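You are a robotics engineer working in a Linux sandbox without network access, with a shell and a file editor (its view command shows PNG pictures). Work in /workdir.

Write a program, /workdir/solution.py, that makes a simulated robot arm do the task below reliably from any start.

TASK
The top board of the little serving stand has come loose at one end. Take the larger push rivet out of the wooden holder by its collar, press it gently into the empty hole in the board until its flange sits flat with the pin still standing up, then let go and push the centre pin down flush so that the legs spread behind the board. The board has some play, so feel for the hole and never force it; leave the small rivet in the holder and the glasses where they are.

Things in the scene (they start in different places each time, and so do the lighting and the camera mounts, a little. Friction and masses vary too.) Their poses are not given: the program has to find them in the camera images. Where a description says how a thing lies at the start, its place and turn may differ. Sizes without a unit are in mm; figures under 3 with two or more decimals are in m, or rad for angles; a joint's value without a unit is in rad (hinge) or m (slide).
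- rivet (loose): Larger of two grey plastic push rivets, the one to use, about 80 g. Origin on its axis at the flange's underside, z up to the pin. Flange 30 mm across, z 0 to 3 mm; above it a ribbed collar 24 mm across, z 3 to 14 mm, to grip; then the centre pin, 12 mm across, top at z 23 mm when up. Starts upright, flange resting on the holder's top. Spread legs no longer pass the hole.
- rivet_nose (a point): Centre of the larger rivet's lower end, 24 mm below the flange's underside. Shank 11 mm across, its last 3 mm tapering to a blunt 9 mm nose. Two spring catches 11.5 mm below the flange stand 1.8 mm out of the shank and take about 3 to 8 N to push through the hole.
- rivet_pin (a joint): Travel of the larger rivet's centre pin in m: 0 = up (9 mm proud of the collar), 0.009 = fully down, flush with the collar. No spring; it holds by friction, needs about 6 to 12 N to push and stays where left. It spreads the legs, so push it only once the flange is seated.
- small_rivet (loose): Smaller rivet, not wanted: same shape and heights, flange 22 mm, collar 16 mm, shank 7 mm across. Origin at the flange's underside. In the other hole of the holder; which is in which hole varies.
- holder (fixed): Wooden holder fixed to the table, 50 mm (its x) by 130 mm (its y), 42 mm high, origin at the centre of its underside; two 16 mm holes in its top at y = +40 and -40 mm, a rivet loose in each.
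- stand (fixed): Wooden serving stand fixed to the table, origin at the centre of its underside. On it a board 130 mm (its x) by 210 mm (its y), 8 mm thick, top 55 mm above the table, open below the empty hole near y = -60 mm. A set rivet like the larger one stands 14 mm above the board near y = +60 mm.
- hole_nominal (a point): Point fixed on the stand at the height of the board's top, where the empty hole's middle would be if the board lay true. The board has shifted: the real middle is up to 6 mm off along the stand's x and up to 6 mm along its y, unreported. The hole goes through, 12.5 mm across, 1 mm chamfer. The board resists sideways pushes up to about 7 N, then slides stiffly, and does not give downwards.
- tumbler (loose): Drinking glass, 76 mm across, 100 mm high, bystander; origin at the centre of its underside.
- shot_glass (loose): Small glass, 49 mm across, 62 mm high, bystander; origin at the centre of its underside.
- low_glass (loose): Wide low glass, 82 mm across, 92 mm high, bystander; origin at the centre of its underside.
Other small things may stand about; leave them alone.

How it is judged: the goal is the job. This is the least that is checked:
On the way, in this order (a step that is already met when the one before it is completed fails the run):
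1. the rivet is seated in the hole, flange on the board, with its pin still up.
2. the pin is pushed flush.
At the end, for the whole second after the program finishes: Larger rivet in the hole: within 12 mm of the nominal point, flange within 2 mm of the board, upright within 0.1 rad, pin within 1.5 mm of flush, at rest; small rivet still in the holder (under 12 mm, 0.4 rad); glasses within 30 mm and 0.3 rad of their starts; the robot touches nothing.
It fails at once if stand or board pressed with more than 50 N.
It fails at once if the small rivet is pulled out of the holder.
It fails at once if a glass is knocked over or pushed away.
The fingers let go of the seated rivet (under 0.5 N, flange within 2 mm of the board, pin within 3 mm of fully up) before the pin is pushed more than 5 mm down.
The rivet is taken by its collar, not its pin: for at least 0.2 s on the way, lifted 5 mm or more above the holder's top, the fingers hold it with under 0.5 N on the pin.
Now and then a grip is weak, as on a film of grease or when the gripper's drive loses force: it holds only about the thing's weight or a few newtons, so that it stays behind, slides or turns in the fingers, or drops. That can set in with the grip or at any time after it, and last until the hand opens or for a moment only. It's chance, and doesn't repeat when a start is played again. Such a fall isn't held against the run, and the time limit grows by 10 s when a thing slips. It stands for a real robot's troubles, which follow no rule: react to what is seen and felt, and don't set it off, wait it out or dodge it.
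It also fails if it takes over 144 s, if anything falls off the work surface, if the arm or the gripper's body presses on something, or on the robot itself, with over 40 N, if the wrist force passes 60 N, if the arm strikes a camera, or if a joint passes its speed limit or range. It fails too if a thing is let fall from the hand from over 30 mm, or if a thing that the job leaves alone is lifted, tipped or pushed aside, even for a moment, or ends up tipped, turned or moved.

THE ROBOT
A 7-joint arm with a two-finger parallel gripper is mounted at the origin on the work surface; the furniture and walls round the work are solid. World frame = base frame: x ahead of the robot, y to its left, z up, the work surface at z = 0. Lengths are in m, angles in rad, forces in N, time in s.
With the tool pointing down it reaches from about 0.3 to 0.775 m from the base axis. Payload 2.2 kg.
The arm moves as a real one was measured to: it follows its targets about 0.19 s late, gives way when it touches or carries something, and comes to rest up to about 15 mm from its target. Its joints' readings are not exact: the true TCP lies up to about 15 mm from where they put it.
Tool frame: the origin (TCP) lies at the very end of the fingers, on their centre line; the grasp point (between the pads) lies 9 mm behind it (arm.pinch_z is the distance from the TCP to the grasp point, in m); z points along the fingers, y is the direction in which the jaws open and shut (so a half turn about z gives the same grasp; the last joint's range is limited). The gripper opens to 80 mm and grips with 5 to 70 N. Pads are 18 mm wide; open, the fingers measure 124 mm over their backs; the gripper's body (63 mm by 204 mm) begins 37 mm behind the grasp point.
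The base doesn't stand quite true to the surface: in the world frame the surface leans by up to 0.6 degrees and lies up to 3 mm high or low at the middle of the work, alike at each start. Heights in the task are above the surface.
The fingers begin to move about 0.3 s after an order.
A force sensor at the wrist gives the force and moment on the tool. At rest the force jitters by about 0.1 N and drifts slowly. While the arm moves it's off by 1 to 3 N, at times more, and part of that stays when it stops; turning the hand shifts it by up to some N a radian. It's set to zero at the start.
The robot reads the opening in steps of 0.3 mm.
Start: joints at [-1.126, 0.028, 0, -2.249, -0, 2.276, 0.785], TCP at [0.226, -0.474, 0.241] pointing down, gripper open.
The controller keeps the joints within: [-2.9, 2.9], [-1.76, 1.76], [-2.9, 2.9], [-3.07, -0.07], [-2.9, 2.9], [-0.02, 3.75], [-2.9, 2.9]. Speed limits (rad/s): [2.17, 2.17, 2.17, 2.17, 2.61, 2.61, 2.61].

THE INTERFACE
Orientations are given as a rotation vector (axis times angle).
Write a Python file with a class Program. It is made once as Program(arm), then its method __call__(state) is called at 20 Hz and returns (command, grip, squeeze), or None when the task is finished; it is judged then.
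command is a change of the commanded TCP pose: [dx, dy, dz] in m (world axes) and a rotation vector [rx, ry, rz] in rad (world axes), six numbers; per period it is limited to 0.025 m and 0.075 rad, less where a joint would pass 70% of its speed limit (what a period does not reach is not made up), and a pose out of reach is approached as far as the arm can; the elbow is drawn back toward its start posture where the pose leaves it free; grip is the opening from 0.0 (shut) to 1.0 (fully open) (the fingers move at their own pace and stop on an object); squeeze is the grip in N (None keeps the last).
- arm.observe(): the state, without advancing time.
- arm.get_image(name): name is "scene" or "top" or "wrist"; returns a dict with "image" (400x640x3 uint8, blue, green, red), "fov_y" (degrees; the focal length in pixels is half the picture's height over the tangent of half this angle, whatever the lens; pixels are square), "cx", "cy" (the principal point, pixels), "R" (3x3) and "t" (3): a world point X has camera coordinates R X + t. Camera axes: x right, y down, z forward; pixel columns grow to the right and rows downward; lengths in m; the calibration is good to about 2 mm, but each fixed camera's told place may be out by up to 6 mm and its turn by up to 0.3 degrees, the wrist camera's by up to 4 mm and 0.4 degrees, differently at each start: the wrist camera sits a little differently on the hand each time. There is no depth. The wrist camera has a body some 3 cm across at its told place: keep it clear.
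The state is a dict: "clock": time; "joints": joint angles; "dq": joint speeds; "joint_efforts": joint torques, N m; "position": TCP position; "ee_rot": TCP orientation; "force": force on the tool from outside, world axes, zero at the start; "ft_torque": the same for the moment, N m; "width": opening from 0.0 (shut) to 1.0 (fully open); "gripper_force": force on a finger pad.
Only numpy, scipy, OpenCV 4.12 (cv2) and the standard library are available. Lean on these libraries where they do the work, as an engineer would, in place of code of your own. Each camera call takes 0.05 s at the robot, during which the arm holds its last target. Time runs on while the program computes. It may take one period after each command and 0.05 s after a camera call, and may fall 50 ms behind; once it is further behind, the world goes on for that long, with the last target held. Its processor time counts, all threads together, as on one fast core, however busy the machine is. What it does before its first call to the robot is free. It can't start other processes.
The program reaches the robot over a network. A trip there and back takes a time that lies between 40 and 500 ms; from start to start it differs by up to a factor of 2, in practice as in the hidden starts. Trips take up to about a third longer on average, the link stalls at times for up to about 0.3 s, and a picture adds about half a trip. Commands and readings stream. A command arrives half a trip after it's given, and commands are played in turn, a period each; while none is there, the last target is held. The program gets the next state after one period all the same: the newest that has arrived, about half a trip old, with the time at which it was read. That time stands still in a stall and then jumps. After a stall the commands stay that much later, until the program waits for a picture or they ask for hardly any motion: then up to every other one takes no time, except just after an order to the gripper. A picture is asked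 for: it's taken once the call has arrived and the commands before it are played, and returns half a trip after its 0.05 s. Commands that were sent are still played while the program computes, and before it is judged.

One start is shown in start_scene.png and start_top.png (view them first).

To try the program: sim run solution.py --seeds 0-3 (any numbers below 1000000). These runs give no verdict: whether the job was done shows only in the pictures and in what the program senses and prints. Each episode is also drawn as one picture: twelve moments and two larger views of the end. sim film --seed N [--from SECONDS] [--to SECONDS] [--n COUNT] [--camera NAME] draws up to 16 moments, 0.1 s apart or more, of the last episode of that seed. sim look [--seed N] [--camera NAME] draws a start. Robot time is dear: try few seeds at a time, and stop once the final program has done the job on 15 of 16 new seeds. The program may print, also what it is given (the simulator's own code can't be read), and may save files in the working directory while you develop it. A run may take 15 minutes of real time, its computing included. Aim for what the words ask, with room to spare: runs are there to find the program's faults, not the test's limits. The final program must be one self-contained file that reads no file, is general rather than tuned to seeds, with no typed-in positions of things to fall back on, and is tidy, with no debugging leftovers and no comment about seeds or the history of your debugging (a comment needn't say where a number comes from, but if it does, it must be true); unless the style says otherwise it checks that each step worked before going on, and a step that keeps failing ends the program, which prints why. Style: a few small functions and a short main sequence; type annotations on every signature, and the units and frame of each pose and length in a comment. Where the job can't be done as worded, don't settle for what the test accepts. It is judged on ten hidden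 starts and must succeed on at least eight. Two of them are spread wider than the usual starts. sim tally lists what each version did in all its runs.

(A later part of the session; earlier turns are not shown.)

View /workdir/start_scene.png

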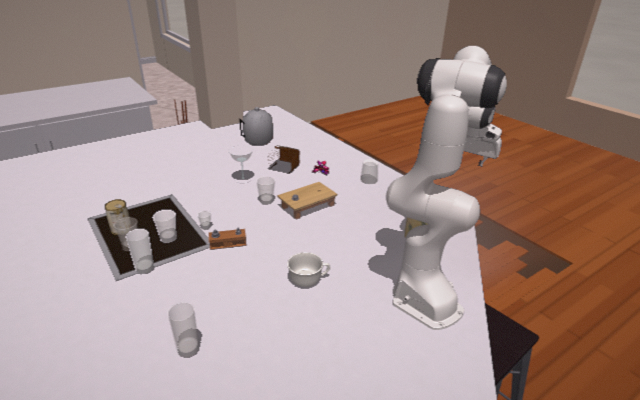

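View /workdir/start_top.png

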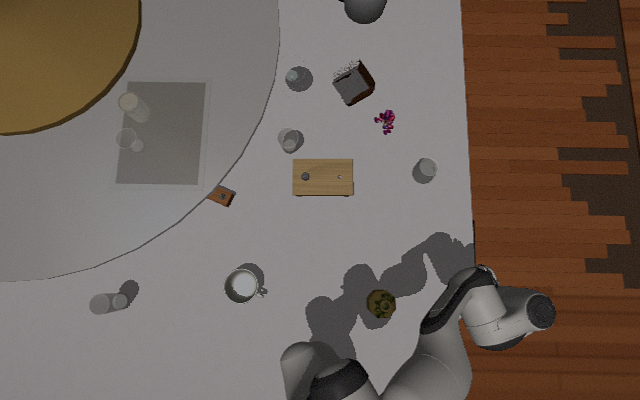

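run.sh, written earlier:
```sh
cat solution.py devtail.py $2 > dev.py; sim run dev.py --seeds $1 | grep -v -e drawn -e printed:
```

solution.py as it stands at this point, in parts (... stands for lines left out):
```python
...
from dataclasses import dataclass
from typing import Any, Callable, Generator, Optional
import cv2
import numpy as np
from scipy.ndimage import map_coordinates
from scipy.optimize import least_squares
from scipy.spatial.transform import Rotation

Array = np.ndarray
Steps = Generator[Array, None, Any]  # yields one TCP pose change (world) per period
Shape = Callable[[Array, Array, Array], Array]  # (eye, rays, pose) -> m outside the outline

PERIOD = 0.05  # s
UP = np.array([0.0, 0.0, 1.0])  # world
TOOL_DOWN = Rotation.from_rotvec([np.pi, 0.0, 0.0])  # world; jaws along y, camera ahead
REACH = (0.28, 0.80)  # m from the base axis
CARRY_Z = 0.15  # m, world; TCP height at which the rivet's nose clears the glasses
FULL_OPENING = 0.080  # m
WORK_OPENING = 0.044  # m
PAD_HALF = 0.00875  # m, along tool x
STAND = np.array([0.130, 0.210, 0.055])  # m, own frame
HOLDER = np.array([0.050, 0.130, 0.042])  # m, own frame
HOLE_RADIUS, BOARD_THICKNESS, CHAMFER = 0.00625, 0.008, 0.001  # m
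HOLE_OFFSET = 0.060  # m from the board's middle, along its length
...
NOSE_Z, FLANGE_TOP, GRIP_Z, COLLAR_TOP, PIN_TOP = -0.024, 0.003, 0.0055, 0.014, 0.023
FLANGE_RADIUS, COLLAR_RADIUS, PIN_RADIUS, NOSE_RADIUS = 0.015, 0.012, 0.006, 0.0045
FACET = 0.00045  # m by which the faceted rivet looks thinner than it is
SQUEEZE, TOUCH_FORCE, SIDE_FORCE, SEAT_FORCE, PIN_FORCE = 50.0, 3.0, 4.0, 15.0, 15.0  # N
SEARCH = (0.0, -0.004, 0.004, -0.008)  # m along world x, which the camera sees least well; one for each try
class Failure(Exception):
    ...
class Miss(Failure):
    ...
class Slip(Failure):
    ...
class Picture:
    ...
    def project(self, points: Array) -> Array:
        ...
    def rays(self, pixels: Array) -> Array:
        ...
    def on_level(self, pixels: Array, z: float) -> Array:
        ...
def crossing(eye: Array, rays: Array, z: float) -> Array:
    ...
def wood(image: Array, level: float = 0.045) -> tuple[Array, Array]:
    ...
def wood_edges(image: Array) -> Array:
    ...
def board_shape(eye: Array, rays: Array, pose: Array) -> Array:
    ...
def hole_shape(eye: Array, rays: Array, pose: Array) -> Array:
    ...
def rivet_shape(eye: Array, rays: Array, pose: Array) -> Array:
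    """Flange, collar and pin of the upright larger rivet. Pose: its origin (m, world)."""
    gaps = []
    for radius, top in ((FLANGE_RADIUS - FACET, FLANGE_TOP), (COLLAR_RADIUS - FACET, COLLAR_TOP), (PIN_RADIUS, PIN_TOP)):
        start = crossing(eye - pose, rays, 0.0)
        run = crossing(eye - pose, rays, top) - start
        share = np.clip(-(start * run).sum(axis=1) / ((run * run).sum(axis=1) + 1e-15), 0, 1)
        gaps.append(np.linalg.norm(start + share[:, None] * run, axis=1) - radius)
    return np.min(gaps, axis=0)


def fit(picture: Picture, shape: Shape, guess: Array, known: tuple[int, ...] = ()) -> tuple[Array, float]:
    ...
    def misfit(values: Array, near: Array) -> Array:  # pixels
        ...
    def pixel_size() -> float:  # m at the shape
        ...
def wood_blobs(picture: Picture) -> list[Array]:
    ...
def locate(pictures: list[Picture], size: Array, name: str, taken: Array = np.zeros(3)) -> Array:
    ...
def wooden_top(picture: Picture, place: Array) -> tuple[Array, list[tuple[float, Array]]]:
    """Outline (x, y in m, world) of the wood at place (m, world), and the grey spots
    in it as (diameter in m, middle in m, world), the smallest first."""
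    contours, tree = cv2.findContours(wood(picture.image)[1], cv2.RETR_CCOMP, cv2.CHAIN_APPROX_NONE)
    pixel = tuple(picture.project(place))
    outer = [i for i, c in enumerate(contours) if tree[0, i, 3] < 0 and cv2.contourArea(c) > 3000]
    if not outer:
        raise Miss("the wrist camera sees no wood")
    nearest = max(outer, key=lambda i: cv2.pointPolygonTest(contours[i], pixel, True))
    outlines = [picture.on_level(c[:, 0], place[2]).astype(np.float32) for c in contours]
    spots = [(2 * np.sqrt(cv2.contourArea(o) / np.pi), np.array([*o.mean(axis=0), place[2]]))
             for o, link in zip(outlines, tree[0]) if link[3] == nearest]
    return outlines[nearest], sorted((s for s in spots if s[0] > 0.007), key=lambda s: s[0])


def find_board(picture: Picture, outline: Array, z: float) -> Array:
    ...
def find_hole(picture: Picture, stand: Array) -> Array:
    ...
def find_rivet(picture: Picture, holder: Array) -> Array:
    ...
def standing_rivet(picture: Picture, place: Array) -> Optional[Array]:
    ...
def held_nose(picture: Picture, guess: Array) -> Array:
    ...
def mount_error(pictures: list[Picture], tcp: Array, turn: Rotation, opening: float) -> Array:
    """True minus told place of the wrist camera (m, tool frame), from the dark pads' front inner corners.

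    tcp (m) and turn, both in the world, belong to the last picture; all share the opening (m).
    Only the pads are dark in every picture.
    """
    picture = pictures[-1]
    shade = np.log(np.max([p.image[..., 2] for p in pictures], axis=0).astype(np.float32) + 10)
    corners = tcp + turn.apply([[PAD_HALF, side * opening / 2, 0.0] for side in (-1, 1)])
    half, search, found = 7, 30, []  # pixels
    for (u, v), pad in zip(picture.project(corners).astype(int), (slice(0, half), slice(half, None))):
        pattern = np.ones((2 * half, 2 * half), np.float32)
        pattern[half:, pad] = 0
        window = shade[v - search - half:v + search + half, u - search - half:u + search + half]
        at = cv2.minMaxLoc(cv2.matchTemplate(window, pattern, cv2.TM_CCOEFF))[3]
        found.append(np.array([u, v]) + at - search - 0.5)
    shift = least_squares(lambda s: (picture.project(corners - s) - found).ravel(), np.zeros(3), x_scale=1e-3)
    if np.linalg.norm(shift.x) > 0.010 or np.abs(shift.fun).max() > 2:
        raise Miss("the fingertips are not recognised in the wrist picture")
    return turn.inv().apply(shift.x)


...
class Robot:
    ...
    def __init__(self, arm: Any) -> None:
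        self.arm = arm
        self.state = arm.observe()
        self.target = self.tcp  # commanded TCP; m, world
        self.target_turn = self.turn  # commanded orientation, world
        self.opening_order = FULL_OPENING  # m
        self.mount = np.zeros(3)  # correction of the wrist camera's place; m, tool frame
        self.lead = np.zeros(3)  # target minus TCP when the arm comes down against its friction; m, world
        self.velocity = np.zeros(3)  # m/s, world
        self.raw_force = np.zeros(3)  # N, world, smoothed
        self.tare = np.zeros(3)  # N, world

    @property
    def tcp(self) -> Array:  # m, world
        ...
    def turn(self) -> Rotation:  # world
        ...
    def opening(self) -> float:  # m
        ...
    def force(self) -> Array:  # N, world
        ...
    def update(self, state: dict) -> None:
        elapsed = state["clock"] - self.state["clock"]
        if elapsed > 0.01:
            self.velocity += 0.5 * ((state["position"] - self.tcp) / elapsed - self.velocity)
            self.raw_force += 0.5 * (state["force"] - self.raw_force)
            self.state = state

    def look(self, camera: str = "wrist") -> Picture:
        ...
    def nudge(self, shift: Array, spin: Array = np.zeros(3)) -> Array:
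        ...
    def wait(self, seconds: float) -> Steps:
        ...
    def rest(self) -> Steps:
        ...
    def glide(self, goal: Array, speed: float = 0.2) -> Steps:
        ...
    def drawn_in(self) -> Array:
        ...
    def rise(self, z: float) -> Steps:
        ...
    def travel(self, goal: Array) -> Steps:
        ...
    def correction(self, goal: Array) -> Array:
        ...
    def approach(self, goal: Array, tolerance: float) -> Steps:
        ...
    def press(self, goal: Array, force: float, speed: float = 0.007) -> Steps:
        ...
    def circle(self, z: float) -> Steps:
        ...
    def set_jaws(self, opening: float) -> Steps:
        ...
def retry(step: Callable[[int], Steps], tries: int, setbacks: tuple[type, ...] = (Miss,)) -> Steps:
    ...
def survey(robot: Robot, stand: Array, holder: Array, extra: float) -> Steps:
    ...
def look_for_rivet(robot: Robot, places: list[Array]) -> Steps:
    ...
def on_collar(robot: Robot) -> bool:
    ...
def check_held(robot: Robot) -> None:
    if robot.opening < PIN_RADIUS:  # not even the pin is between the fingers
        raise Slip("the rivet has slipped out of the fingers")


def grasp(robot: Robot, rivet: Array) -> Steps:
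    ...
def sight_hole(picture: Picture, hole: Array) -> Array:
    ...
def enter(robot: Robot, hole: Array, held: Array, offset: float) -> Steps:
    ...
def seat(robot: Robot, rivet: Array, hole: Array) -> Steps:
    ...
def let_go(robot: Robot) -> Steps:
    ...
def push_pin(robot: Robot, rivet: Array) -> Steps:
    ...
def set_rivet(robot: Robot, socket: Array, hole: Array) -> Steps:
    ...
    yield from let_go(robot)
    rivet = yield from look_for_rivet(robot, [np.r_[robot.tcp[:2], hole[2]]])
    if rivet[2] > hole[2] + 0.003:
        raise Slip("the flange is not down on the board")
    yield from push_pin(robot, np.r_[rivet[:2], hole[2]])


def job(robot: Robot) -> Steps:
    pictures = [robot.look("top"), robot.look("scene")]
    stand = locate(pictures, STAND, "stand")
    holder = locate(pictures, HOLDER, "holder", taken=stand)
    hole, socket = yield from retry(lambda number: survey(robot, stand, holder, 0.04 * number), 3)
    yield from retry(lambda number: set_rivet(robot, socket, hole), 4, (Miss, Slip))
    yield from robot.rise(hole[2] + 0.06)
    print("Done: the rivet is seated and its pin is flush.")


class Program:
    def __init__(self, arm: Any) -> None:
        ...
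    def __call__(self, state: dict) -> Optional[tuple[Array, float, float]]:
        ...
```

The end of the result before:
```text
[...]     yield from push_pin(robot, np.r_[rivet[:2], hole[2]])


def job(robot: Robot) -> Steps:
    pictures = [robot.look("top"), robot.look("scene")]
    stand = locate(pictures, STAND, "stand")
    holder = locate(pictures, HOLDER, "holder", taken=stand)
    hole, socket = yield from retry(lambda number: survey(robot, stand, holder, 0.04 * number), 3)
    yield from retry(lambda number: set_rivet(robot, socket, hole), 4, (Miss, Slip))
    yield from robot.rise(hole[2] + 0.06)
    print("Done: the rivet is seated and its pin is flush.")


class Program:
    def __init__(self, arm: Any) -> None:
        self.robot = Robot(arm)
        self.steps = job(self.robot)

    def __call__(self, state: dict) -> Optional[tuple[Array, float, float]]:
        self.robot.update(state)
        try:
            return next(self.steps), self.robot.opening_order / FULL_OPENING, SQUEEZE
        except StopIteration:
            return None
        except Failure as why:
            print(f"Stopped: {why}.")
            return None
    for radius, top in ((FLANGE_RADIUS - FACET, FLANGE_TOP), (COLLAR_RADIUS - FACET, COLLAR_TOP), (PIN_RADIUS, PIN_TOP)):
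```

```bash
cd /workdir; python3 - <<'E'
s=open('solution.py').read()
def rep(a,b):
    global s
    assert s.count(a)==1,a
    s=s.replace(a,b)
rep('''    gaps = []
    for radius, top in ((FLANGE_RADIUS - FACET, FLANGE_TOP), (COLLAR_RADIUS - FACET, COLLAR_TOP), (PIN_RADIUS, PIN_TOP)):
''','''    parts = (FLANGE_RADIUS - FACET, FLANGE_TOP), (COLLAR_RADIUS - FACET, COLLAR_TOP), (PIN_RADIUS, PIN_TOP)
    gaps = []
    for radius, top in parts:
''')
rep('''        self.tare = np.zeros(3)  # N, world
''','''        self.tare = np.zeros(3)  # N, world
        self.pad_force = 0.0  # N, smoothed
''')
rep('''            self.state = state
''','''            self.pad_force += 0.4 * (state["gripper_force"] - self.pad_force)
            self.state = state
''')
rep("if robot.opening < PIN_RADIUS:  # not","if robot.opening < PIN_RADIUS or robot.pad_force < 0.02:  # not")
rep("yields one TCP pose change (world) per period","yields one TCP pose change (m and rad, world) per period")
rep('''def job(robot: Robot) -> Steps:
''','''def job(robot: Robot) -> Steps:
    """The main sequence; all places are in m, world."""
''')
open('solution.py','w').write(s)
E
sim run solution.py --seeds 1001-1008
```

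```text
seed 1001: ran (60.38 s, 0.58 s of it while the program computed)
  peaks (forces smoothed over 0.04 s; joint_speed as a share of its limit): {'wrist_N': 18.12, 'joint_speed': 0.2}
  printed:
    Done: the rivet is seated and its pin is flush.
seed 1002: ran (65.38 s, 0.5 s of it while the program computed)
  peaks (forces smoothed over 0.04 s; joint_speed as a share of its limit): {'wrist_N': 19.26, 'joint_speed': 0.22}
  printed:
    Done: the rivet is seated and its pin is flush.
seed 1003: ran (67.01 s, 0.57 s of it while the program computed)
  peaks (forces smoothed over 0.04 s; joint_speed as a share of its limit): {'wrist_N': 18.08, 'joint_speed': 0.2}
  printed:
    Done: the rivet is seated and its pin is flush.
seed 1004: ran (64.32 s, 0.57 s of it while the program computed)
  peaks (forces smoothed over 0.04 s; joint_speed as a share of its limit): {'wrist_N': 18.41, 'joint_speed': 0.2}
  printed:
    Done: the rivet is seated and its pin is flush.
seed 1005: ran (65.77 s, 0.62 s of it while the program computed)
  peaks (forces smoothed over 0.04 s; joint_speed as a share of its limit): {'wrist_N': 19.85, 'joint_speed': 0.24}
  printed:
    Done: the rivet is seated and its pin is flush.
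seed 1006: ran (59.62 s, 0.4 s of it while the program computed)
  peaks (forces smoothed over 0.04 s; joint_speed as a share of its limit): {'wrist_N': 19.39, 'joint_speed': 0.21}
  printed:
    Done: the rivet is seated and its pin is flush.
seed 1007: ran (75.83 s, 0.47 s of it while the program computed)
  peaks (forces smoothed over 0.04 s; joint_speed as a share of its limit): {'wrist_N': 18.62, 'joint_speed': 0.23}
  printed:
    Try 1 of 3: the fingertips are not recognised in the wrist picture.
    Done: the rivet is seated and its pin is flush.
seed 1008: ran (59.99 s, 0.42 s of it while the program computed)
  peaks (forces smoothed over 0.04 s; joint_speed as a share of its limit): {'wrist_N': 18.62, 'joint_speed': 0.25}
  printed:
    Done: the rivet is seated and its pin is flush.
seed 1001 drawn, picture: /workdir/pics/film_33_1001.png
seed 1002 drawn, picture: /workdir/pics/film_33_1002.png
seed 1003 drawn, picture: /workdir/pics/film_33_1003.png
seed 1004 drawn, picture: /workdir/pics/film_33_1004.png
seed 1005 drawn, picture: /workdir/pics/film_33_1005.png
seed 1006 drawn, picture: /workdir/pics/film_33_1006.png
seed 1007 drawn, picture: /workdir/pics/film_33_1007.png
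seed 1008 drawn, picture: /workdir/pics/film_33_1008.png
8 run
```

```bash
cd /workdir; cat > f_survey.py <<'E'

_me=mount_error
def mount_error(pictures,tcp,turn,opening):
    pickle.dump(([(p.image,p.eye,p.matrix) for p in pictures],tcp,turn,opening),open('d/mount.pkl','wb'))
    try: print(_me(pictures,tcp,turn,opening))
    except Miss as e: print(e)
    raise Failure('survey only')
E
bash run.sh 1007 f_survey.py; cat > ends.py <<'E'
import cv2,numpy as np,sys,glob
im=[cv2.resize(cv2.imread(f)[675:],None,fx=.58,fy=.58,interpolation=cv2.INTER_AREA) for f in sys.argv[1:]]
cv2.imwrite('m2.png',np.vstack([np.hstack(im[i:i+2]) for i in range(0,len(im),2)]))
E
python3 ends.py pics/film_33_100*.png; python3 - <<'E'
import pickle,cv2,numpy as np,solution as S
ps,tcp,turn,op=pickle.load(open('d/mount.pkl','rb')); P=S.Picture(*ps[-1])
c=P.project(tcp+turn.apply([[.00875,s*op/2,0] for s in(-1,1)])); print(c,op)
mx=np.max([p[0] for p in ps],0)
for u,v in c.astype(int): cv2.rectangle(mx,(u-30,v-30),(u+30,v+30),(0,255,0))
cv2.imwrite('m1.png',np.vstack([np.hstack([ps[0][0],ps[1][0]]),np.hstack([ps[2][0],mx])]))
E
```

View /workdir/m1.png

View /workdir/m2.png

```text
seed 1007: ran (15.13 s, 0.23 s of it while the program computed)
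  peaks (forces smoothed over 0.04 s; joint_speed as a share of its limit): {'wrist_N': 1.01, 'joint_speed': 0.2}
    the fingertips are not recognised in the wrist picture
    Stopped: survey only.
    tag 1614
1 run
[[136.44653229 302.2475365 ]
 [429.52379911 303.01517112]] 0.07995428571428573
```

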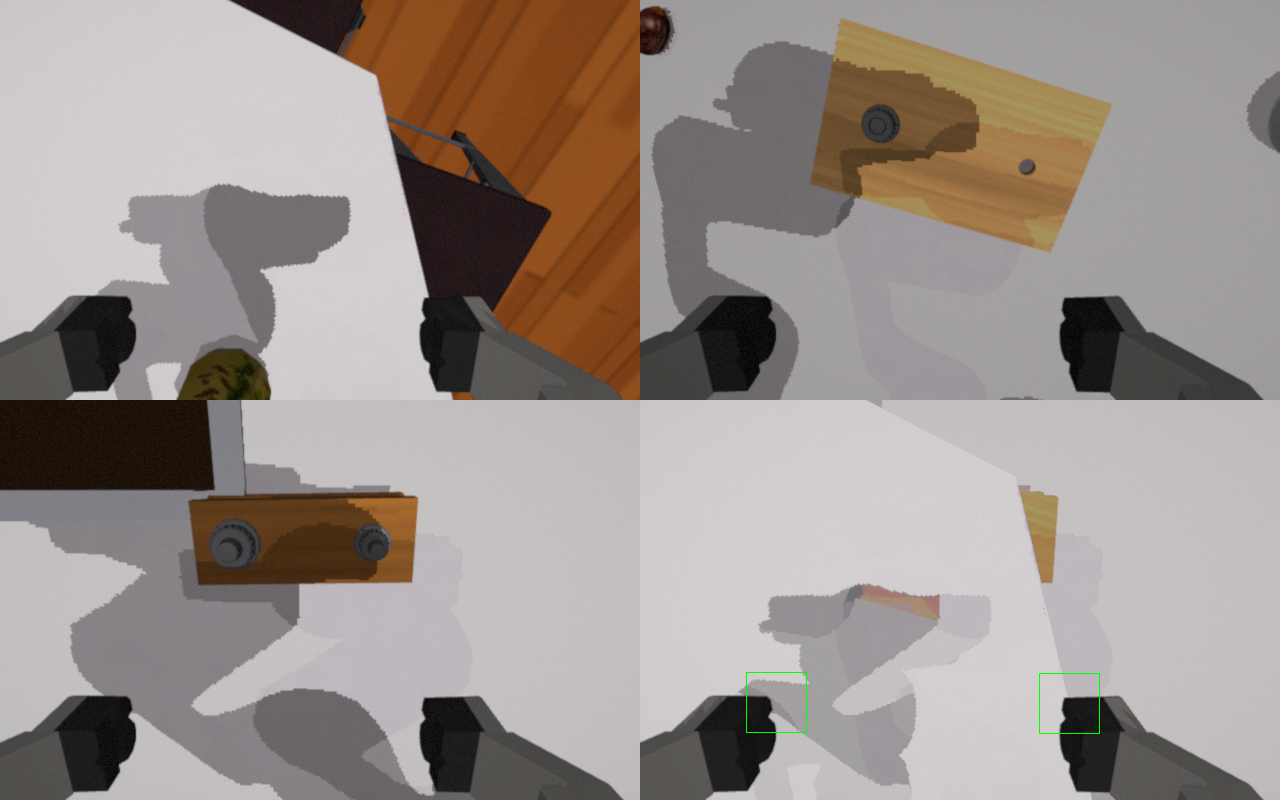

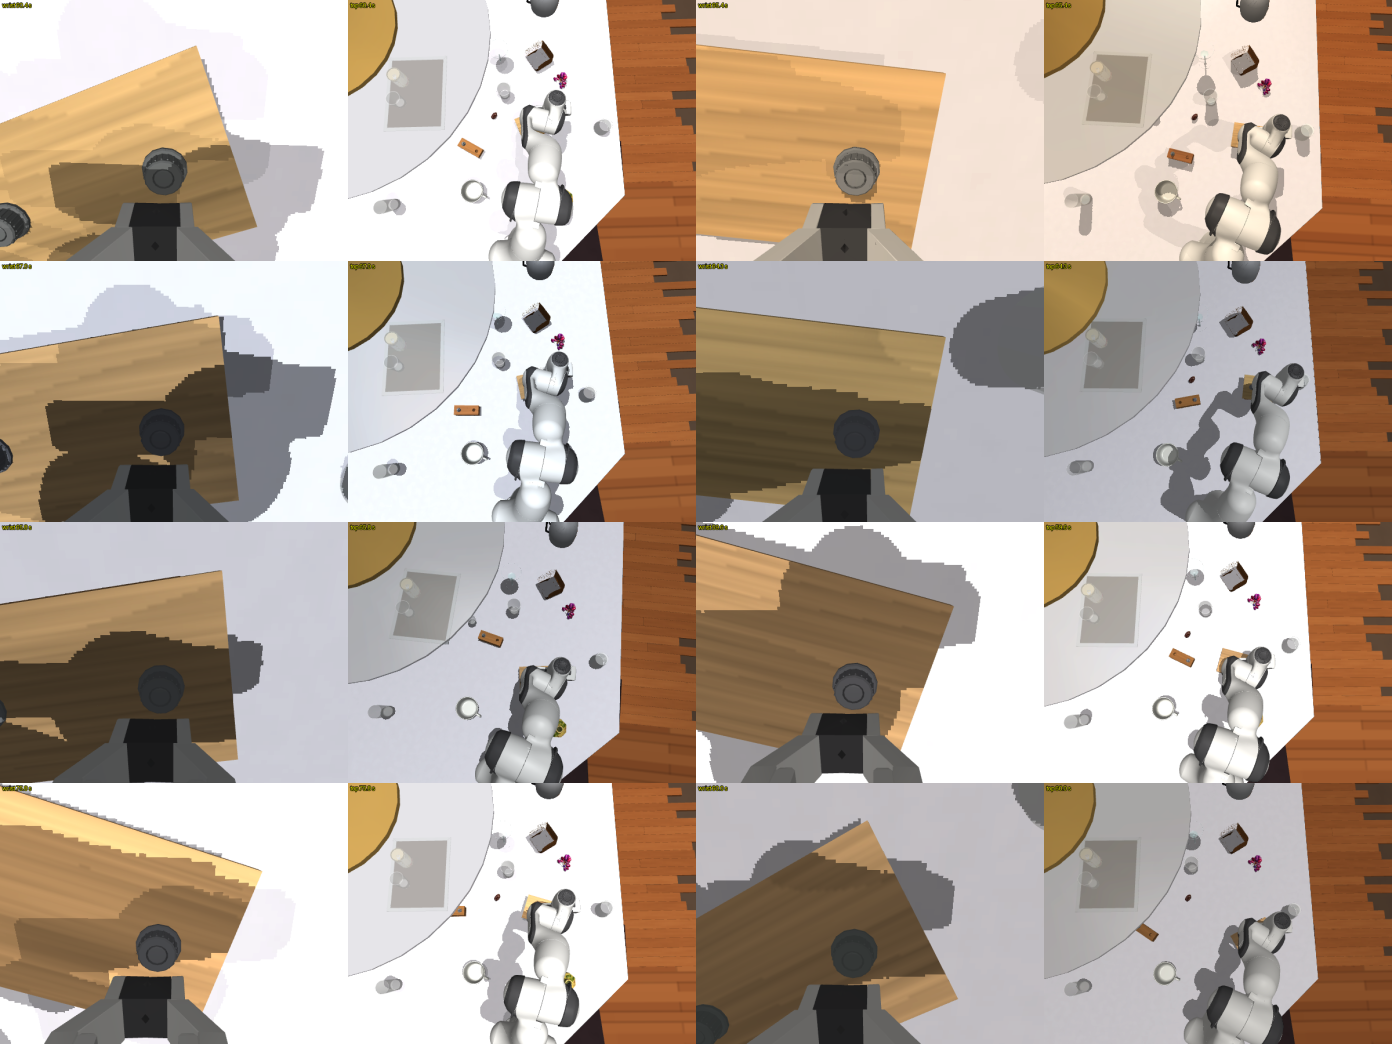

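```bash
cd /workdir; cat > t9.py <<'E'
import pickle,cv2,glob,numpy as np,solution as S
sets=[]
for f in sorted(glob.glob('d/r*.pkl')):
    log,pics=pickle.load(open(f,'rb')); w=[p for p in pics if p[0]=='wrist' and p[4]['width']>.98]
    if len(w)>=3: sets.append((f,w[:3]))
for f,w in sets:
    P=S.Picture(*w[-1][1:4]); st=w[-1][4]; turn=S.Rotation.from_rotvec(st['ee_rot'])
    c=P.project(st['position']+turn.apply([[.00875,s*.04,0] for s in(-1,1)])).astype(int)
    shade=np.log(np.max([p[1][...,2] for p in w],0).astype(np.float32)+10); o=''
    for clip,h in((9,7),(.8,7),(.8,9)):
      o+=' |'
      for (u,v),pad in zip(c,(slice(0,h),slice(h,None))):
        pat=np.ones((2*h,2*h),np.float32); pat[h:,pad]=0
        win=shade[v-30-h:v+30+h,u-30-h:u+30+h]; win=np.minimum(win,np.percentile(win,3)+clip)
        m=cv2.matchTemplate(win,pat,cv2.TM_CCOEFF); _,b,_,at=cv2.minMaxLoc(m); m[max(at[1]-6,0):at[1]+7]=0
        o+=' %d,%d %.2f'%(*at,m.max()/b)
    print(f,o)
E
python3 t9.py
```

```text
d/r0557.pkl  | 16,43 0.72 23,41 0.74 | 15,43 0.71 23,41 0.79 | 16,43 0.70 23,41 0.79
d/r0705.pkl  | 26,45 0.77 35,45 0.72 | 25,45 0.79 41,46 0.40 | 26,46 0.72 41,46 0.37
d/r1614.pkl  | 29,51 1.00 25,26 0.87 | 23,26 0.86 26,26 0.88 | 23,26 0.84 25,26 0.88
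d/r2271.pkl  | 28,39 0.77 31,38 0.79 | 28,39 0.79 32,38 0.78 | 28,39 0.79 32,38 0.85
d/r3443.pkl  | 26,28 0.92 30,30 0.86 | 26,29 0.90 31,30 0.85 | 26,28 0.84 30,30 0.84
d/r3603.pkl  | 23,34 0.91 33,35 0.89 | 22,34 0.90 34,35 0.87 | 23,34 0.87 34,35 0.83
d/r3850.pkl  | 25,28 0.91 23,29 0.83 | 24,28 0.89 23,29 0.83 | 25,30 0.87 23,29 0.82
d/r6209.pkl  | 25,47 0.75 29,47 0.74 | 24,47 0.78 29,48 0.74 | 24,47 0.78 29,48 0.76
d/r6411.pkl  | 21,43 0.74 22,41 0.68 | 21,44 0.68 22,42 0.54 | 21,44 0.69 22,42 0.52
d/r7478.pkl  | 27,48 0.74 28,49 0.72 | 26,48 0.73 28,49 0.71 | 26,48 0.73 28,49 0.72
d/r7491.pkl  | 25,38 0.84 31,39 0.71 | 25,39 0.75 31,39 0.71 | 25,38 0.78 31,39 0.74
d/r7670.pkl  | 25,41 0.73 18,40 0.70 | 25,41 0.73 18,40 0.69 | 25,41 0.74 18,40 0.71
d/r8050.pkl  | 24,33 0.92 17,32 0.82 | 23,33 0.87 17,32 0.79 | 24,33 0.83 17,32 0.76
d/r9826.pkl  | 23,39 0.85 24,38 0.83 | 23,39 0.87 24,39 0.76 | 23,39 0.83 24,39 0.77
```

```bash
cd /workdir; python3 - <<'E'
s=open('t9.py').read()
a=s.index("    for clip,h"); 
s=s[:a]+'''    for h,wd in((7,7),(7,20),(8,28)):
      o+=' |'
      for (u,v),side in zip(c,(0,1)):
        l,r=(wd,h) if side==0 else (h,wd)
        pat=np.ones((2*h,l+r),np.float32); pat[h:,(slice(0,l),slice(l,None))[side]]=0
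        win=shade[v-30-h:v+30+h,u-30-l:u+30+r]
        m=cv2.matchTemplate(win,pat,cv2.TM_CCOEFF); _,b,_,at=cv2.minMaxLoc(m); m[max(at[1]-6,0):at[1]+7]=0
        o+=' %d,%d %.2f'%(*at,m.max()/b)
    print(f,o)
'''
open('t9.py','w').write(s)
E
python3 t9.py
```

```text
d/r0557.pkl  | 16,43 0.72 23,41 0.74 | 16,41 0.54 23,41 0.41 | 16,41 0.50 22,41 0.40
d/r0705.pkl  | 26,45 0.77 35,45 0.72 | 26,44 0.53 34,45 0.37 | 26,44 0.50 34,45 0.40
d/r1614.pkl  | 29,51 1.00 25,26 0.87 | 24,25 0.67 25,25 0.60 | 24,25 0.58 25,25 0.53
d/r2271.pkl  | 28,39 0.77 31,38 0.79 | 28,38 0.46 31,37 0.62 | 28,38 0.41 31,37 0.54
d/r3443.pkl  | 26,28 0.92 30,30 0.86 | 26,27 0.60 30,29 0.58 | 27,27 0.52 30,29 0.50
d/r3603.pkl  | 23,34 0.91 33,35 0.89 | 23,33 0.59 33,34 0.58 | 23,33 0.51 33,34 0.50
d/r3850.pkl  | 25,28 0.91 23,29 0.83 | 25,28 0.62 23,28 0.56 | 25,27 0.55 22,28 0.48
d/r6209.pkl  | 25,47 0.75 29,47 0.74 | 24,46 0.51 28,47 0.51 | 25,46 0.49 28,47 0.51
d/r6411.pkl  | 21,43 0.74 22,41 0.68 | 21,42 0.58 21,41 0.39 | 21,42 0.54 21,41 0.40
d/r7478.pkl  | 27,48 0.74 28,49 0.72 | 27,47 0.48 28,48 0.47 | 27,47 0.46 28,48 0.47
d/r7491.pkl  | 25,38 0.84 31,39 0.71 | 25,37 0.56 31,39 0.52 | 25,37 0.49 30,39 0.46
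d/r7670.pkl  | 25,41 0.73 18,40 0.70 | 2,39 0.54 18,39 0.50 | 25,40 0.44 18,39 0.48
d/r8050.pkl  | 24,33 0.92 17,32 0.82 | 24,32 0.61 16,32 0.53 | 24,32 0.53 17,31 0.49
d/r9826.pkl  | 23,39 0.85 24,38 0.83 | 23,38 0.57 24,38 0.58 | 24,38 0.51 24,38 0.51
```

```bash
cd /workdir; python3 - <<'E'
s=open('solution.py').read()
def rep(a,b):
    global s
    assert s.count(a)==1,a
    s=s.replace(a,b)
rep('''        at = cv2.minMaxLoc(cv2.matchTemplate(window, pattern, cv2.TM_CCOEFF))[3]
''','''        score = cv2.matchTemplate(window, pattern, cv2.TM_CCOEFF)
        topmost = np.argmax(score.max(axis=1) > 0.65 * score.max())  # the pad has a similar corner lower down
        at = cv2.minMaxLoc(score[:topmost + half])[3]
''')
rep("if s[0] > 0.007)","if 0.007 < s[0] < 0.045)")
open('solution.py','w').write(s)
E
python3 - <<'E'
import pickle,glob,numpy as np,solution as S
for f in sorted(glob.glob('d/r*.pkl')):
    log,pics=pickle.load(open(f,'rb')); w=[p for p in pics if p[0]=='wrist' and p[4]['width']>.98][:3]
    if len(w)==3:
        st=w[-1][4]; print(f,(S.mount_error([S.Picture(*p[1:4]) for p in w],st['position'],S.Rotation.from_rotvec(st['ee_rot']),st['width']*.08)*1e3).round(1),(pics[-1][5]*1e3).round(1))
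E
sim run solution.py --seeds 2001-2008 | grep -v -e printed:
```

```text
d/r0557.pkl [1.4 2.9 3.1] [1.4 2.9 3.1]
d/r0705.pkl [ 1.5 -0.1  4.1] [ 1.5 -0.1  4.1]
d/r1614.pkl [-1.4  1.7 -0.1] [0. 0. 0.]
d/r2271.pkl [1.1 0.3 1.9] [1.1 0.3 1.9]
d/r3443.pkl [-1.6  0.6  1.3] [-1.6  0.6  1.3]
d/r3603.pkl [-1.2  0.6  3.3] [-1.2  0.6  3.3]
d/r3850.pkl [-0.3  2.1 -0.8] [-0.3  2.1 -0.8]
d/r6209.pkl [3.3 1.  2.6] [3.3 1.  2.6]
d/r6411.pkl [2.8 2.6 1.2] [2.8 2.6 1.2]
d/r7478.pkl [4.3 0.9 1.8] [4.3 0.9 1.8]
d/r7491.pkl [0.6 0.6 2.5] [0.6 0.6 2.5]
d/r7670.pkl [ 3.8  2.8 -1.2] [ 3.8  2.8 -1.2]
d/r8050.pkl [ 2.   3.2 -2.1] [ 2.   3.2 -2.1]
d/r9826.pkl [1.7 2.1 0.9] [1.7 2.1 0.9]
seed 2001: ran (59.73 s, 0.56 s of it while the program computed)
  peaks (forces smoothed over 0.04 s; joint_speed as a share of its limit): {'wrist_N': 17.87, 'joint_speed': 0.2}
    Done: the rivet is seated and its pin is flush.
seed 2002: ran (62.58 s, 0.45 s of it while the program computed)
  peaks (forces smoothed over 0.04 s; joint_speed as a share of its limit): {'wrist_N': 17.7, 'joint_speed': 0.29}
    Done: the rivet is seated and its pin is flush.
seed 2003: ran (64.39 s, 0.47 s of it while the program computed)
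  peaks (forces smoothed over 0.04 s; joint_speed as a share of its limit): {'wrist_N': 21.49, 'joint_speed': 0.19}
    Done: the rivet is seated and its pin is flush.
seed 2004: ran (68.35 s, 0.5 s of it while the program computed)
  peaks (forces smoothed over 0.04 s; joint_speed as a share of its limit): {'wrist_N': 19.46, 'joint_speed': 0.3}
    Done: the rivet is seated and its pin is flush.
seed 2005: ran (62.79 s, 0.49 s of it while the program computed)
  peaks (forces smoothed over 0.04 s; joint_speed as a share of its limit): {'wrist_N': 17.91, 'joint_speed': 0.19}
    Done: the rivet is seated and its pin is flush.
seed 2006: ran (66.18 s, 0.47 s of it while the program computed)
  peaks (forces smoothed over 0.04 s; joint_speed as a share of its limit): {'wrist_N': 19.46, 'joint_speed': 0.27}
    Done: the rivet is seated and its pin is flush.
seed 2007: ran (63.63 s, 0.37 s of it while the program computed)
  peaks (forces smoothed over 0.04 s; joint_speed as a share of its limit): {'wrist_N': 18.9, 'joint_speed': 0.19}
    Done: the rivet is seated and its pin is flush.
seed 2008: ran (63.09 s, 0.51 s of it while the program computed)
  peaks (forces smoothed over 0.04 s; joint_speed as a share of its limit): {'wrist_N': 18.16, 'joint_speed': 0.25}
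    Done: the rivet is seated and its pin is flush.
seed 2001 drawn, picture: /workdir/pics/film_42_2001.png
seed 2002 drawn, picture: /workdir/pics/film_42_2002.png
seed 2003 drawn, picture: /workdir/pics/film_42_2003.png
seed 2004 drawn, picture: /workdir/pics/film_42_2004.png
seed 2005 drawn, picture: /workdir/pics/film_42_2005.png
seed 2006 drawn, picture: /workdir/pics/film_42_2006.png
seed 2007 drawn, picture: /workdir/pics/film_42_2007.png
seed 2008 drawn, picture: /workdir/pics/film_42_2008.png
8 run
```

```bash
cd /workdir; sim run solution.py --seeds 2009-2016 | grep -v -e printed: -e drawn; python3 - <<'E'
import cv2,numpy as np,glob
fs=sorted(glob.glob('pics/film_*_20[01][0-9].png'),key=lambda f:f[-8:]); print(len(fs))
w=[cv2.convertScaleAbs(cv2.imread(f)[675+200:675+400,200:400],alpha=1.6) for f in fs]
t=[cv2.resize(cv2.imread(f)[675+40:675+360,780:1160],(200,168),interpolation=cv2.INTER_AREA) for f in fs]
c=[np.vstack(p) for p in zip(w,t)]
cv2.imwrite('m2.png',np.vstack([np.hstack(c[:8]),np.hstack(c[8:])]))
E
sim tally | tail -8
```

View /workdir/m2.png

```text
seed 2009: ran (63.97 s, 0.43 s of it while the program computed)
  peaks (forces smoothed over 0.04 s; joint_speed as a share of its limit): {'wrist_N': 18.85, 'joint_speed': 0.24}
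    Done: the rivet is seated and its pin is flush.
seed 2010: ran (67.51 s, 0.47 s of it while the program computed)
  peaks (forces smoothed over 0.04 s; joint_speed as a share of its limit): {'wrist_N': 19.53, 'joint_speed': 0.24}
    Done: the rivet is seated and its pin is flush.
seed 2011: ran (64.71 s, 0.49 s of it while the program computed)
  peaks (forces smoothed over 0.04 s; joint_speed as a share of its limit): {'wrist_N': 18.37, 'joint_speed': 0.25}
    Done: the rivet is seated and its pin is flush.
seed 2012: ran (59.87 s, 0.42 s of it while the program computed)
  peaks (forces smoothed over 0.04 s; joint_speed as a share of its limit): {'wrist_N': 18.1, 'joint_speed': 0.22}
    Done: the rivet is seated and its pin is flush.
seed 2013: ran (65.41 s, 0.54 s of it while the program computed)
  peaks (forces smoothed over 0.04 s; joint_speed as a share of its limit): {'wrist_N': 19.38, 'joint_speed': 0.21}
    Done: the rivet is seated and its pin is flush.
seed 2014: ran (63.64 s, 0.51 s of it while the program computed)
  peaks (forces smoothed over 0.04 s; joint_speed as a share of its limit): {'wrist_N': 18.46, 'joint_speed': 0.24}
    Done: the rivet is seated and its pin is flush.
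seed 2015: ran (126.8 s, 1.0 s of it while the program computed)
  peaks (forces smoothed over 0.04 s; joint_speed as a share of its limit): {'wrist_N': 9.65, 'joint_speed': 0.19}
    Try 1 of 4: the nose met the board beside the hole.
    Try 2 of 4: the nose met the board beside the hole.
    Try 3 of 4: the nose met the board beside the hole.
    Try 4 of 4: the nose met the board beside the hole.
    Stopped: the nose met the board beside the hole.
seed 2016: ran (64.31 s, 0.54 s of it while the program computed)
  peaks (forces smoothed over 0.04 s; joint_speed as a share of its limit): {'wrist_N': 19.66, 'joint_speed': 0.2}
    Done: the rivet is seated and its pin is flush.
8 run
16
version 9, dev.py: 1 runs, on seeds 43; peak wrist force 18 N, highest fall 0 mm, largest shift of a thing to be left alone 0 mm
version 10, dev.py: 1 runs, on seeds 42; peak wrist force 21 N, highest fall 0 mm, largest shift of a thing to be left alone 0 mm
version 11, dev.py: 1 runs, on seeds 43; peak wrist force 20 N, highest fall 0 mm, largest shift of a thing to be left alone 0 mm
version 12, dev.py: 1 runs, on seeds 44; peak wrist force 20 N, highest fall 0 mm, largest shift of a thing to be left alone 0 mm
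version 13, dev.py: 1 runs, on seeds 44; peak wrist force 20 N, highest fall 0 mm, largest shift of a thing to be left alone 0 mm
version 14, solution.py: 8 runs, on seeds 1001-1008; peak wrist force 20 N, highest fall 0 mm, largest shift of a thing to be left alone 0 mm
version 15, dev.py: 1 runs, on seeds 1007; peak wrist force 1 N, highest fall 0 mm, largest shift of a thing to be left alone 0 mm
version 16, solution.py as it stands: 16 runs, on seeds 2001-2016; peak wrist force 22 N, highest fall 0 mm, largest shift of a thing to be left alone 0 mm
```

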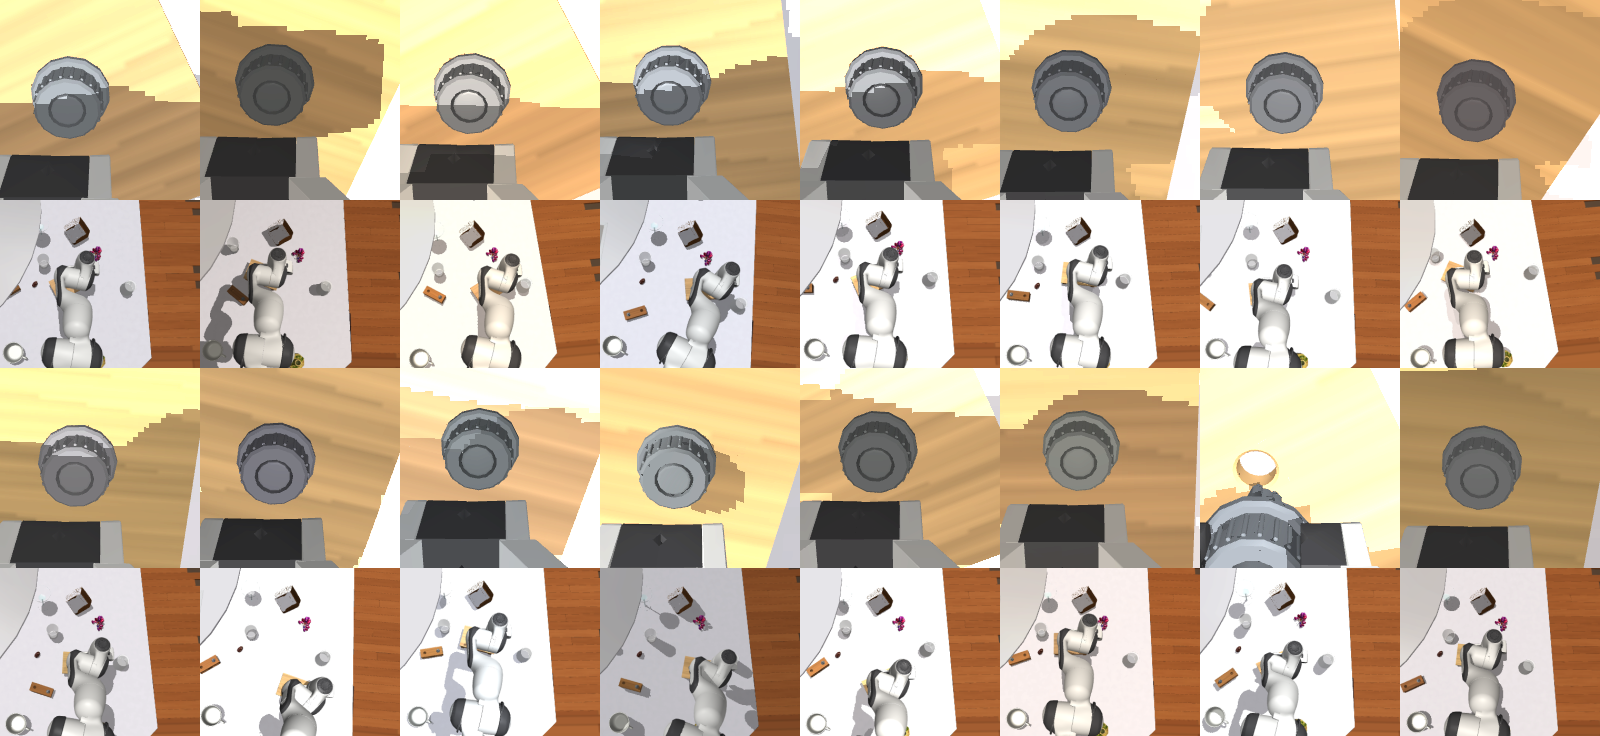

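```bash
cd /workdir; f=$(sim film --seed 2015 --from 14 --to 50 --n 16 --camera wrist | grep -o '/workdir[^ ]*png'); echo $f; cp $f m1.png
```

View /workdir/m1.png

```text
/workdir/pics/part_0_2015.png
```

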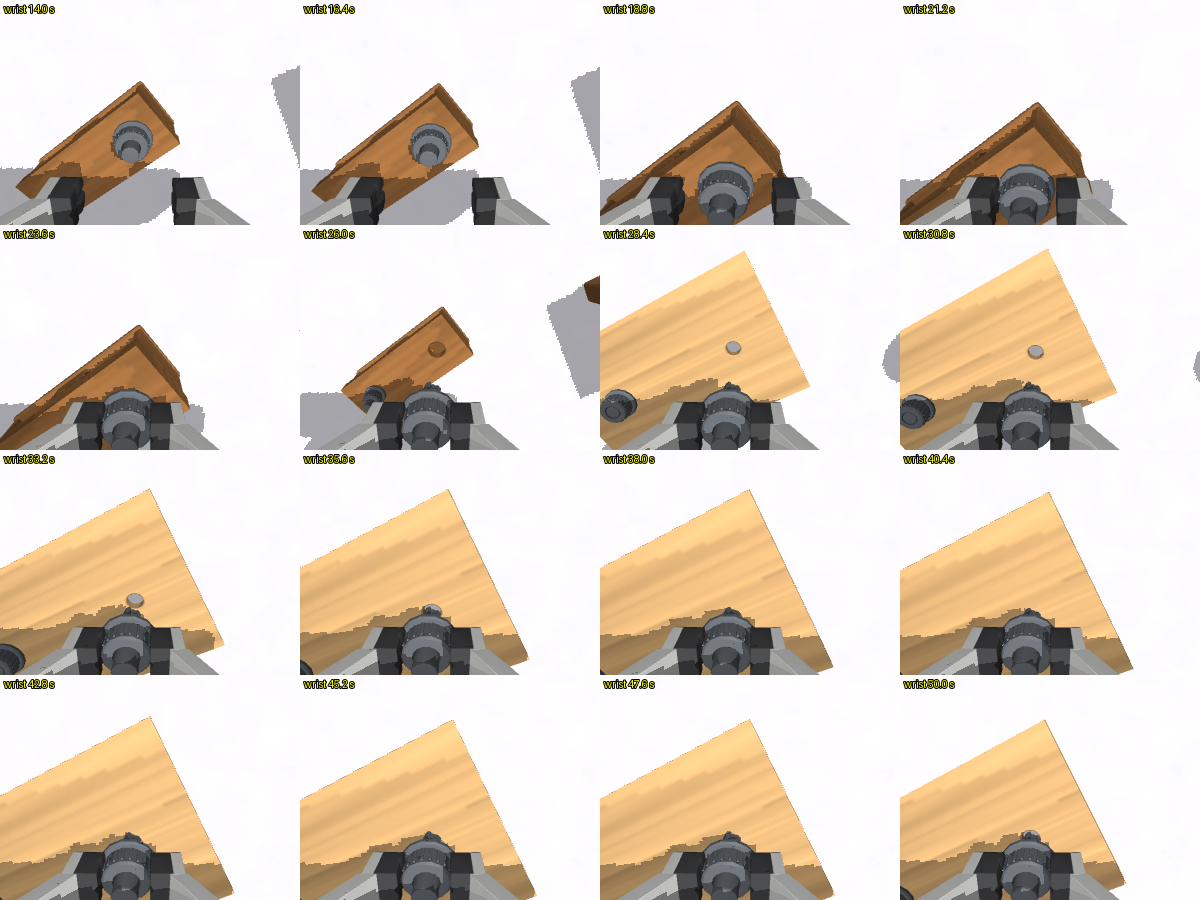

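```bash
cd /workdir; f=$(sim film --seed 2015 --from 33.4 --to 39.4 --n 4 --camera wrist | grep -o '/workdir[^ ]*png'); cp $f a.png; f=$(sim film --seed 2016 --from 33.4 --to 39.4 --n 4 --camera wrist | grep -o '/workdir[^ ]*png'); python3 -c "
import cv2,numpy as np
cv2.imwrite('m1.png',np.vstack([cv2.imread('a.png'),cv2.imread('$f')]))"; sim tally | cut -c1-170 | head -9; grep -n -i -e seed -e 'open(' -e pickle solution.py; wc -l solution.py
```

View /workdir/m1.png

```text
versions 1-4: 9 runs
version 5, dev.py: 8 runs, on seeds 10,16,20,23,25-26,28,32; peak wrist force 19 N, highest fall 0 mm, largest shift of a thing to be left alone 0 mm
version 6, dev.py: 1 runs, on seeds 40; peak wrist force 18 N, highest fall 0 mm, largest shift of a thing to be left alone 0 mm
version 7, dev.py: 1 runs, on seeds 41; peak wrist force 19 N, highest fall 0 mm, largest shift of a thing to be left alone 0 mm
version 8, dev.py: 1 runs, on seeds 42; peak wrist force 9 N, highest fall 0 mm, largest shift of a thing to be left alone 0 mm
version 9, dev.py: 1 runs, on seeds 43; peak wrist force 18 N, highest fall 0 mm, largest shift of a thing to be left alone 0 mm
version 10, dev.py: 1 runs, on seeds 42; peak wrist force 21 N, highest fall 0 mm, largest shift of a thing to be left alone 0 mm
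version 11, dev.py: 1 runs, on seeds 43; peak wrist force 20 N, highest fall 0 mm, largest shift of a thing to be left alone 0 mm
version 12, dev.py: 1 runs, on seeds 44; peak wrist force 20 N, highest fall 0 mm, largest shift of a thing to be left alone 0 mm
608 solution.py
```

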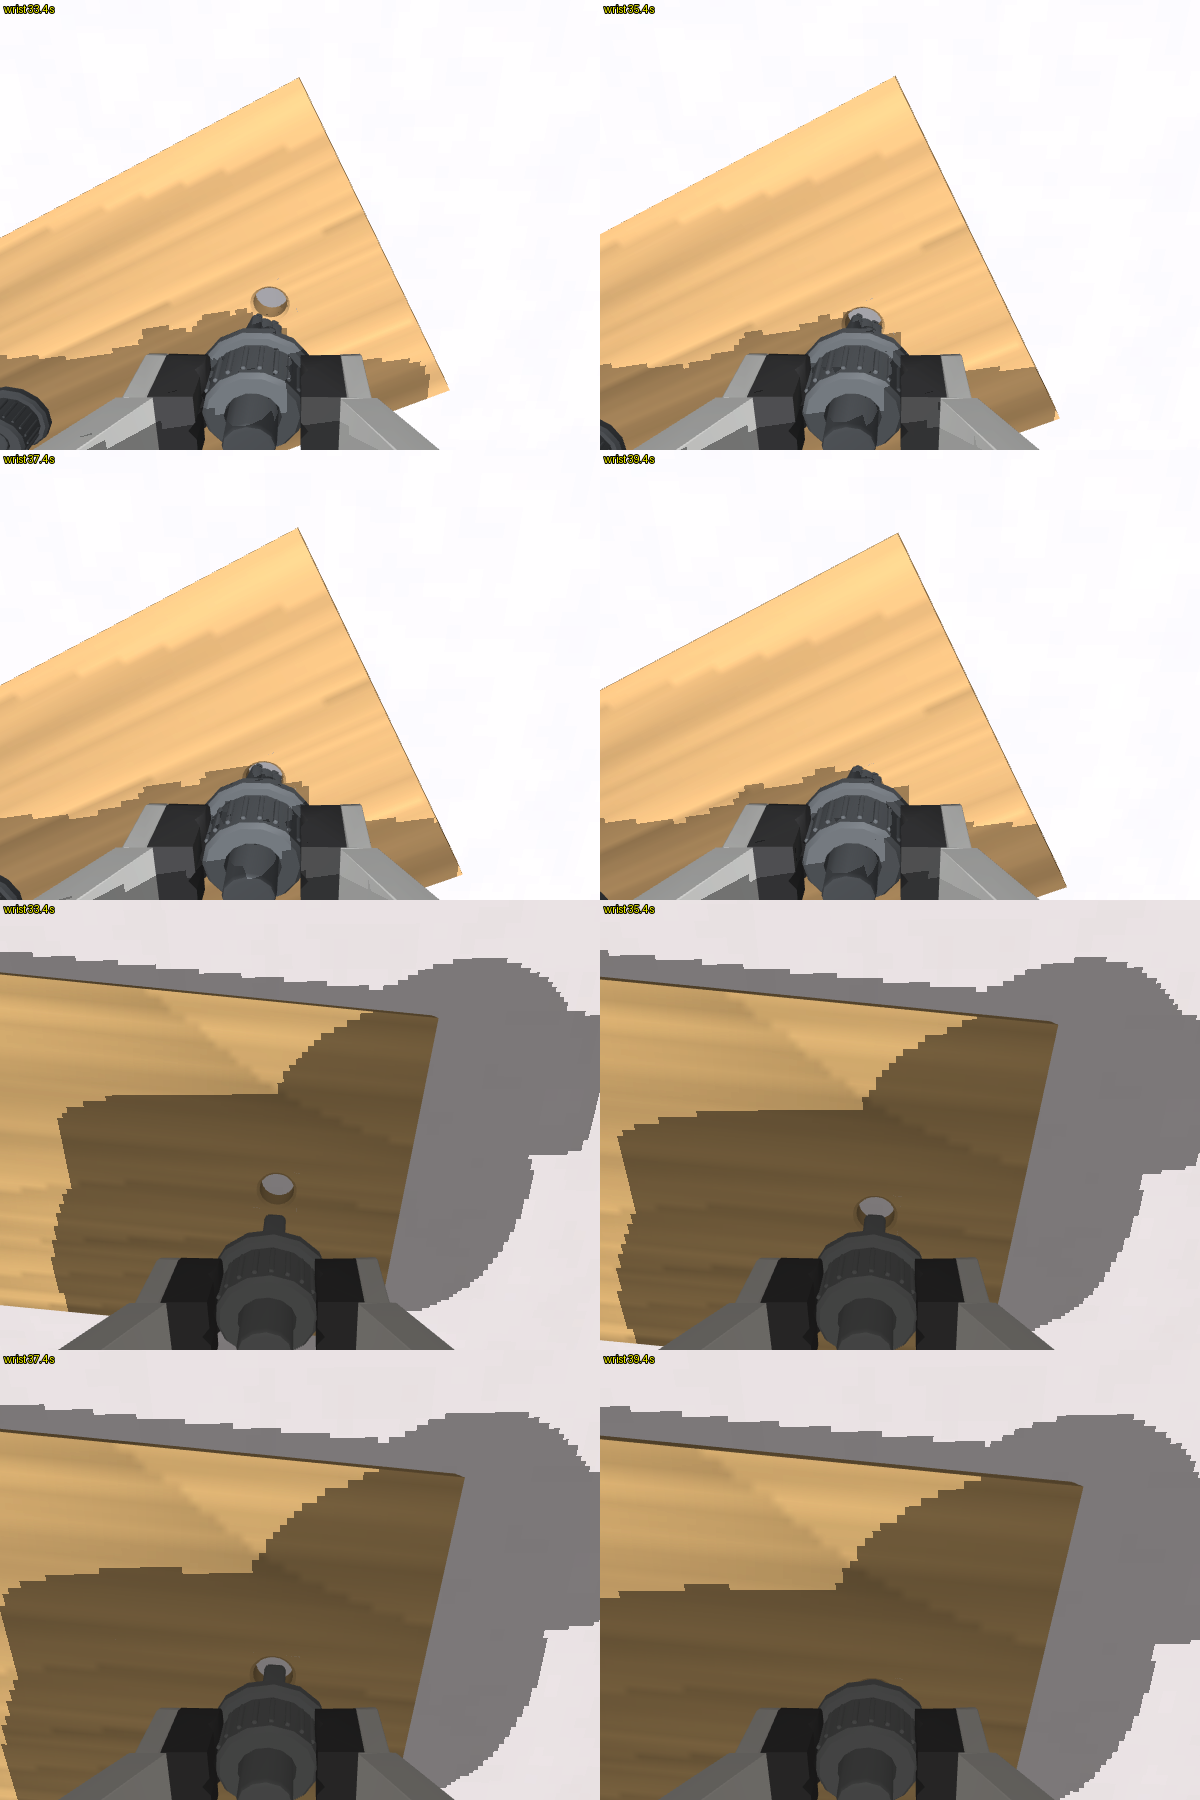

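```bash
cd /workdir; cat > zf.sh <<'E'
f=$(sim film --seed 2015 --from $1 --to $2 --n 4 --camera wrist | grep -o '/workdir[^ ]*png'); cp $f $3
E
bash zf.sh 35 41 a.png; bash zf.sh 56 62 b.png; bash zf.sh 63 72 c.png; python3 -c "
import cv2,numpy as np
rows=[]
for f in 'abc':
    im=cv2.imread(f+'.png'); rows.append(np.hstack([cv2.resize(im[y+270:y+400,x+200:x+330],None,fx=2.6,fy=2.6,interpolation=cv2.INTER_CUBIC) for y in(0,450) for x in (0,600)]))
cv2.imwrite('m1.png',np.vstack(rows))"
```

View /workdir/m1.png

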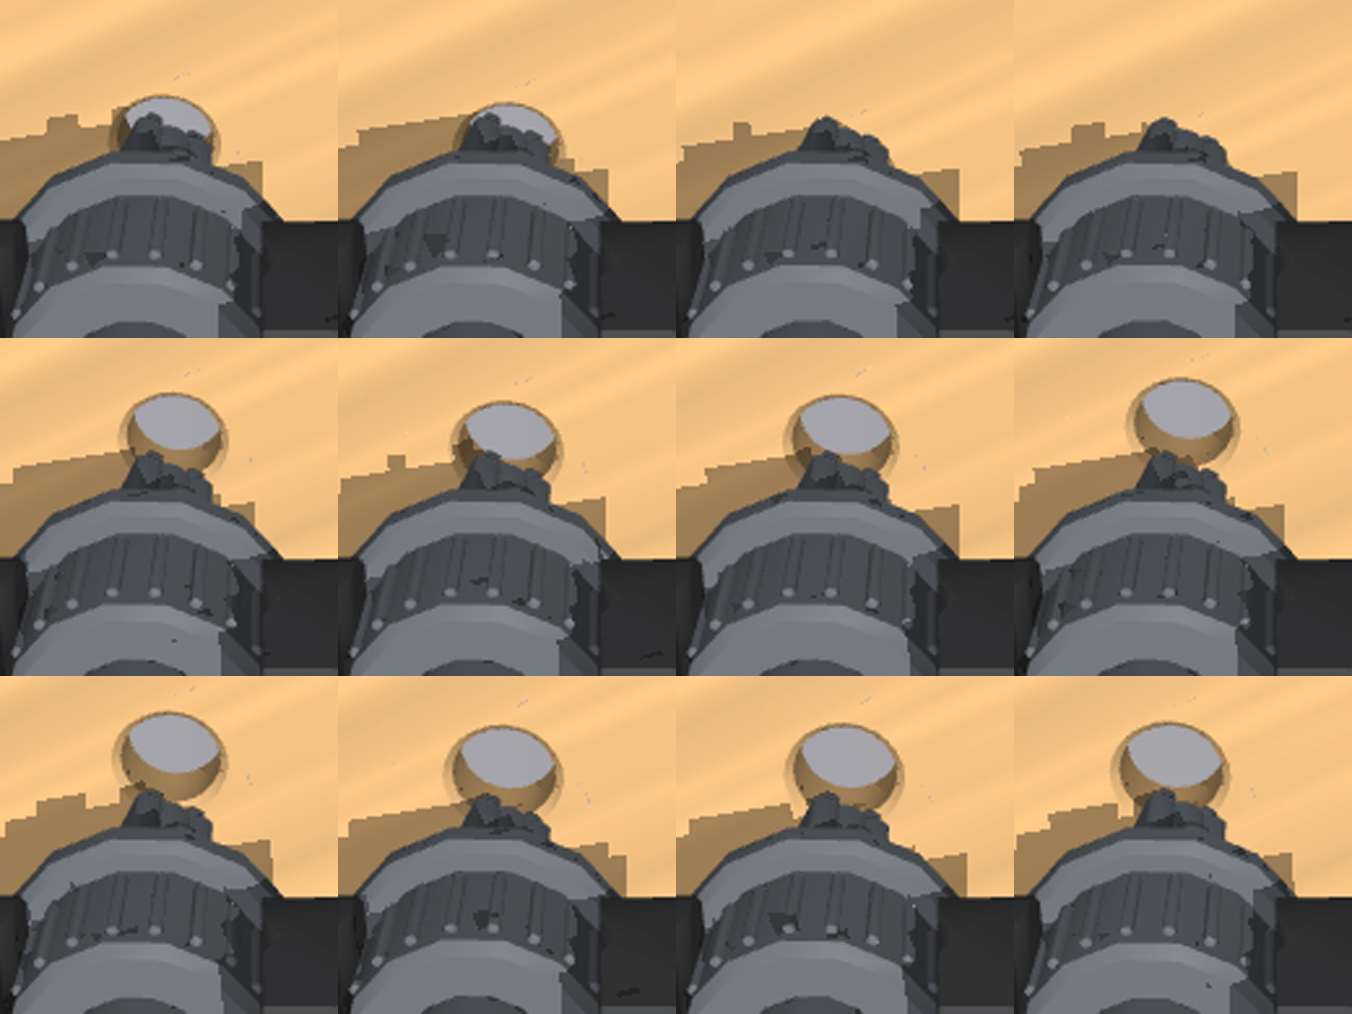

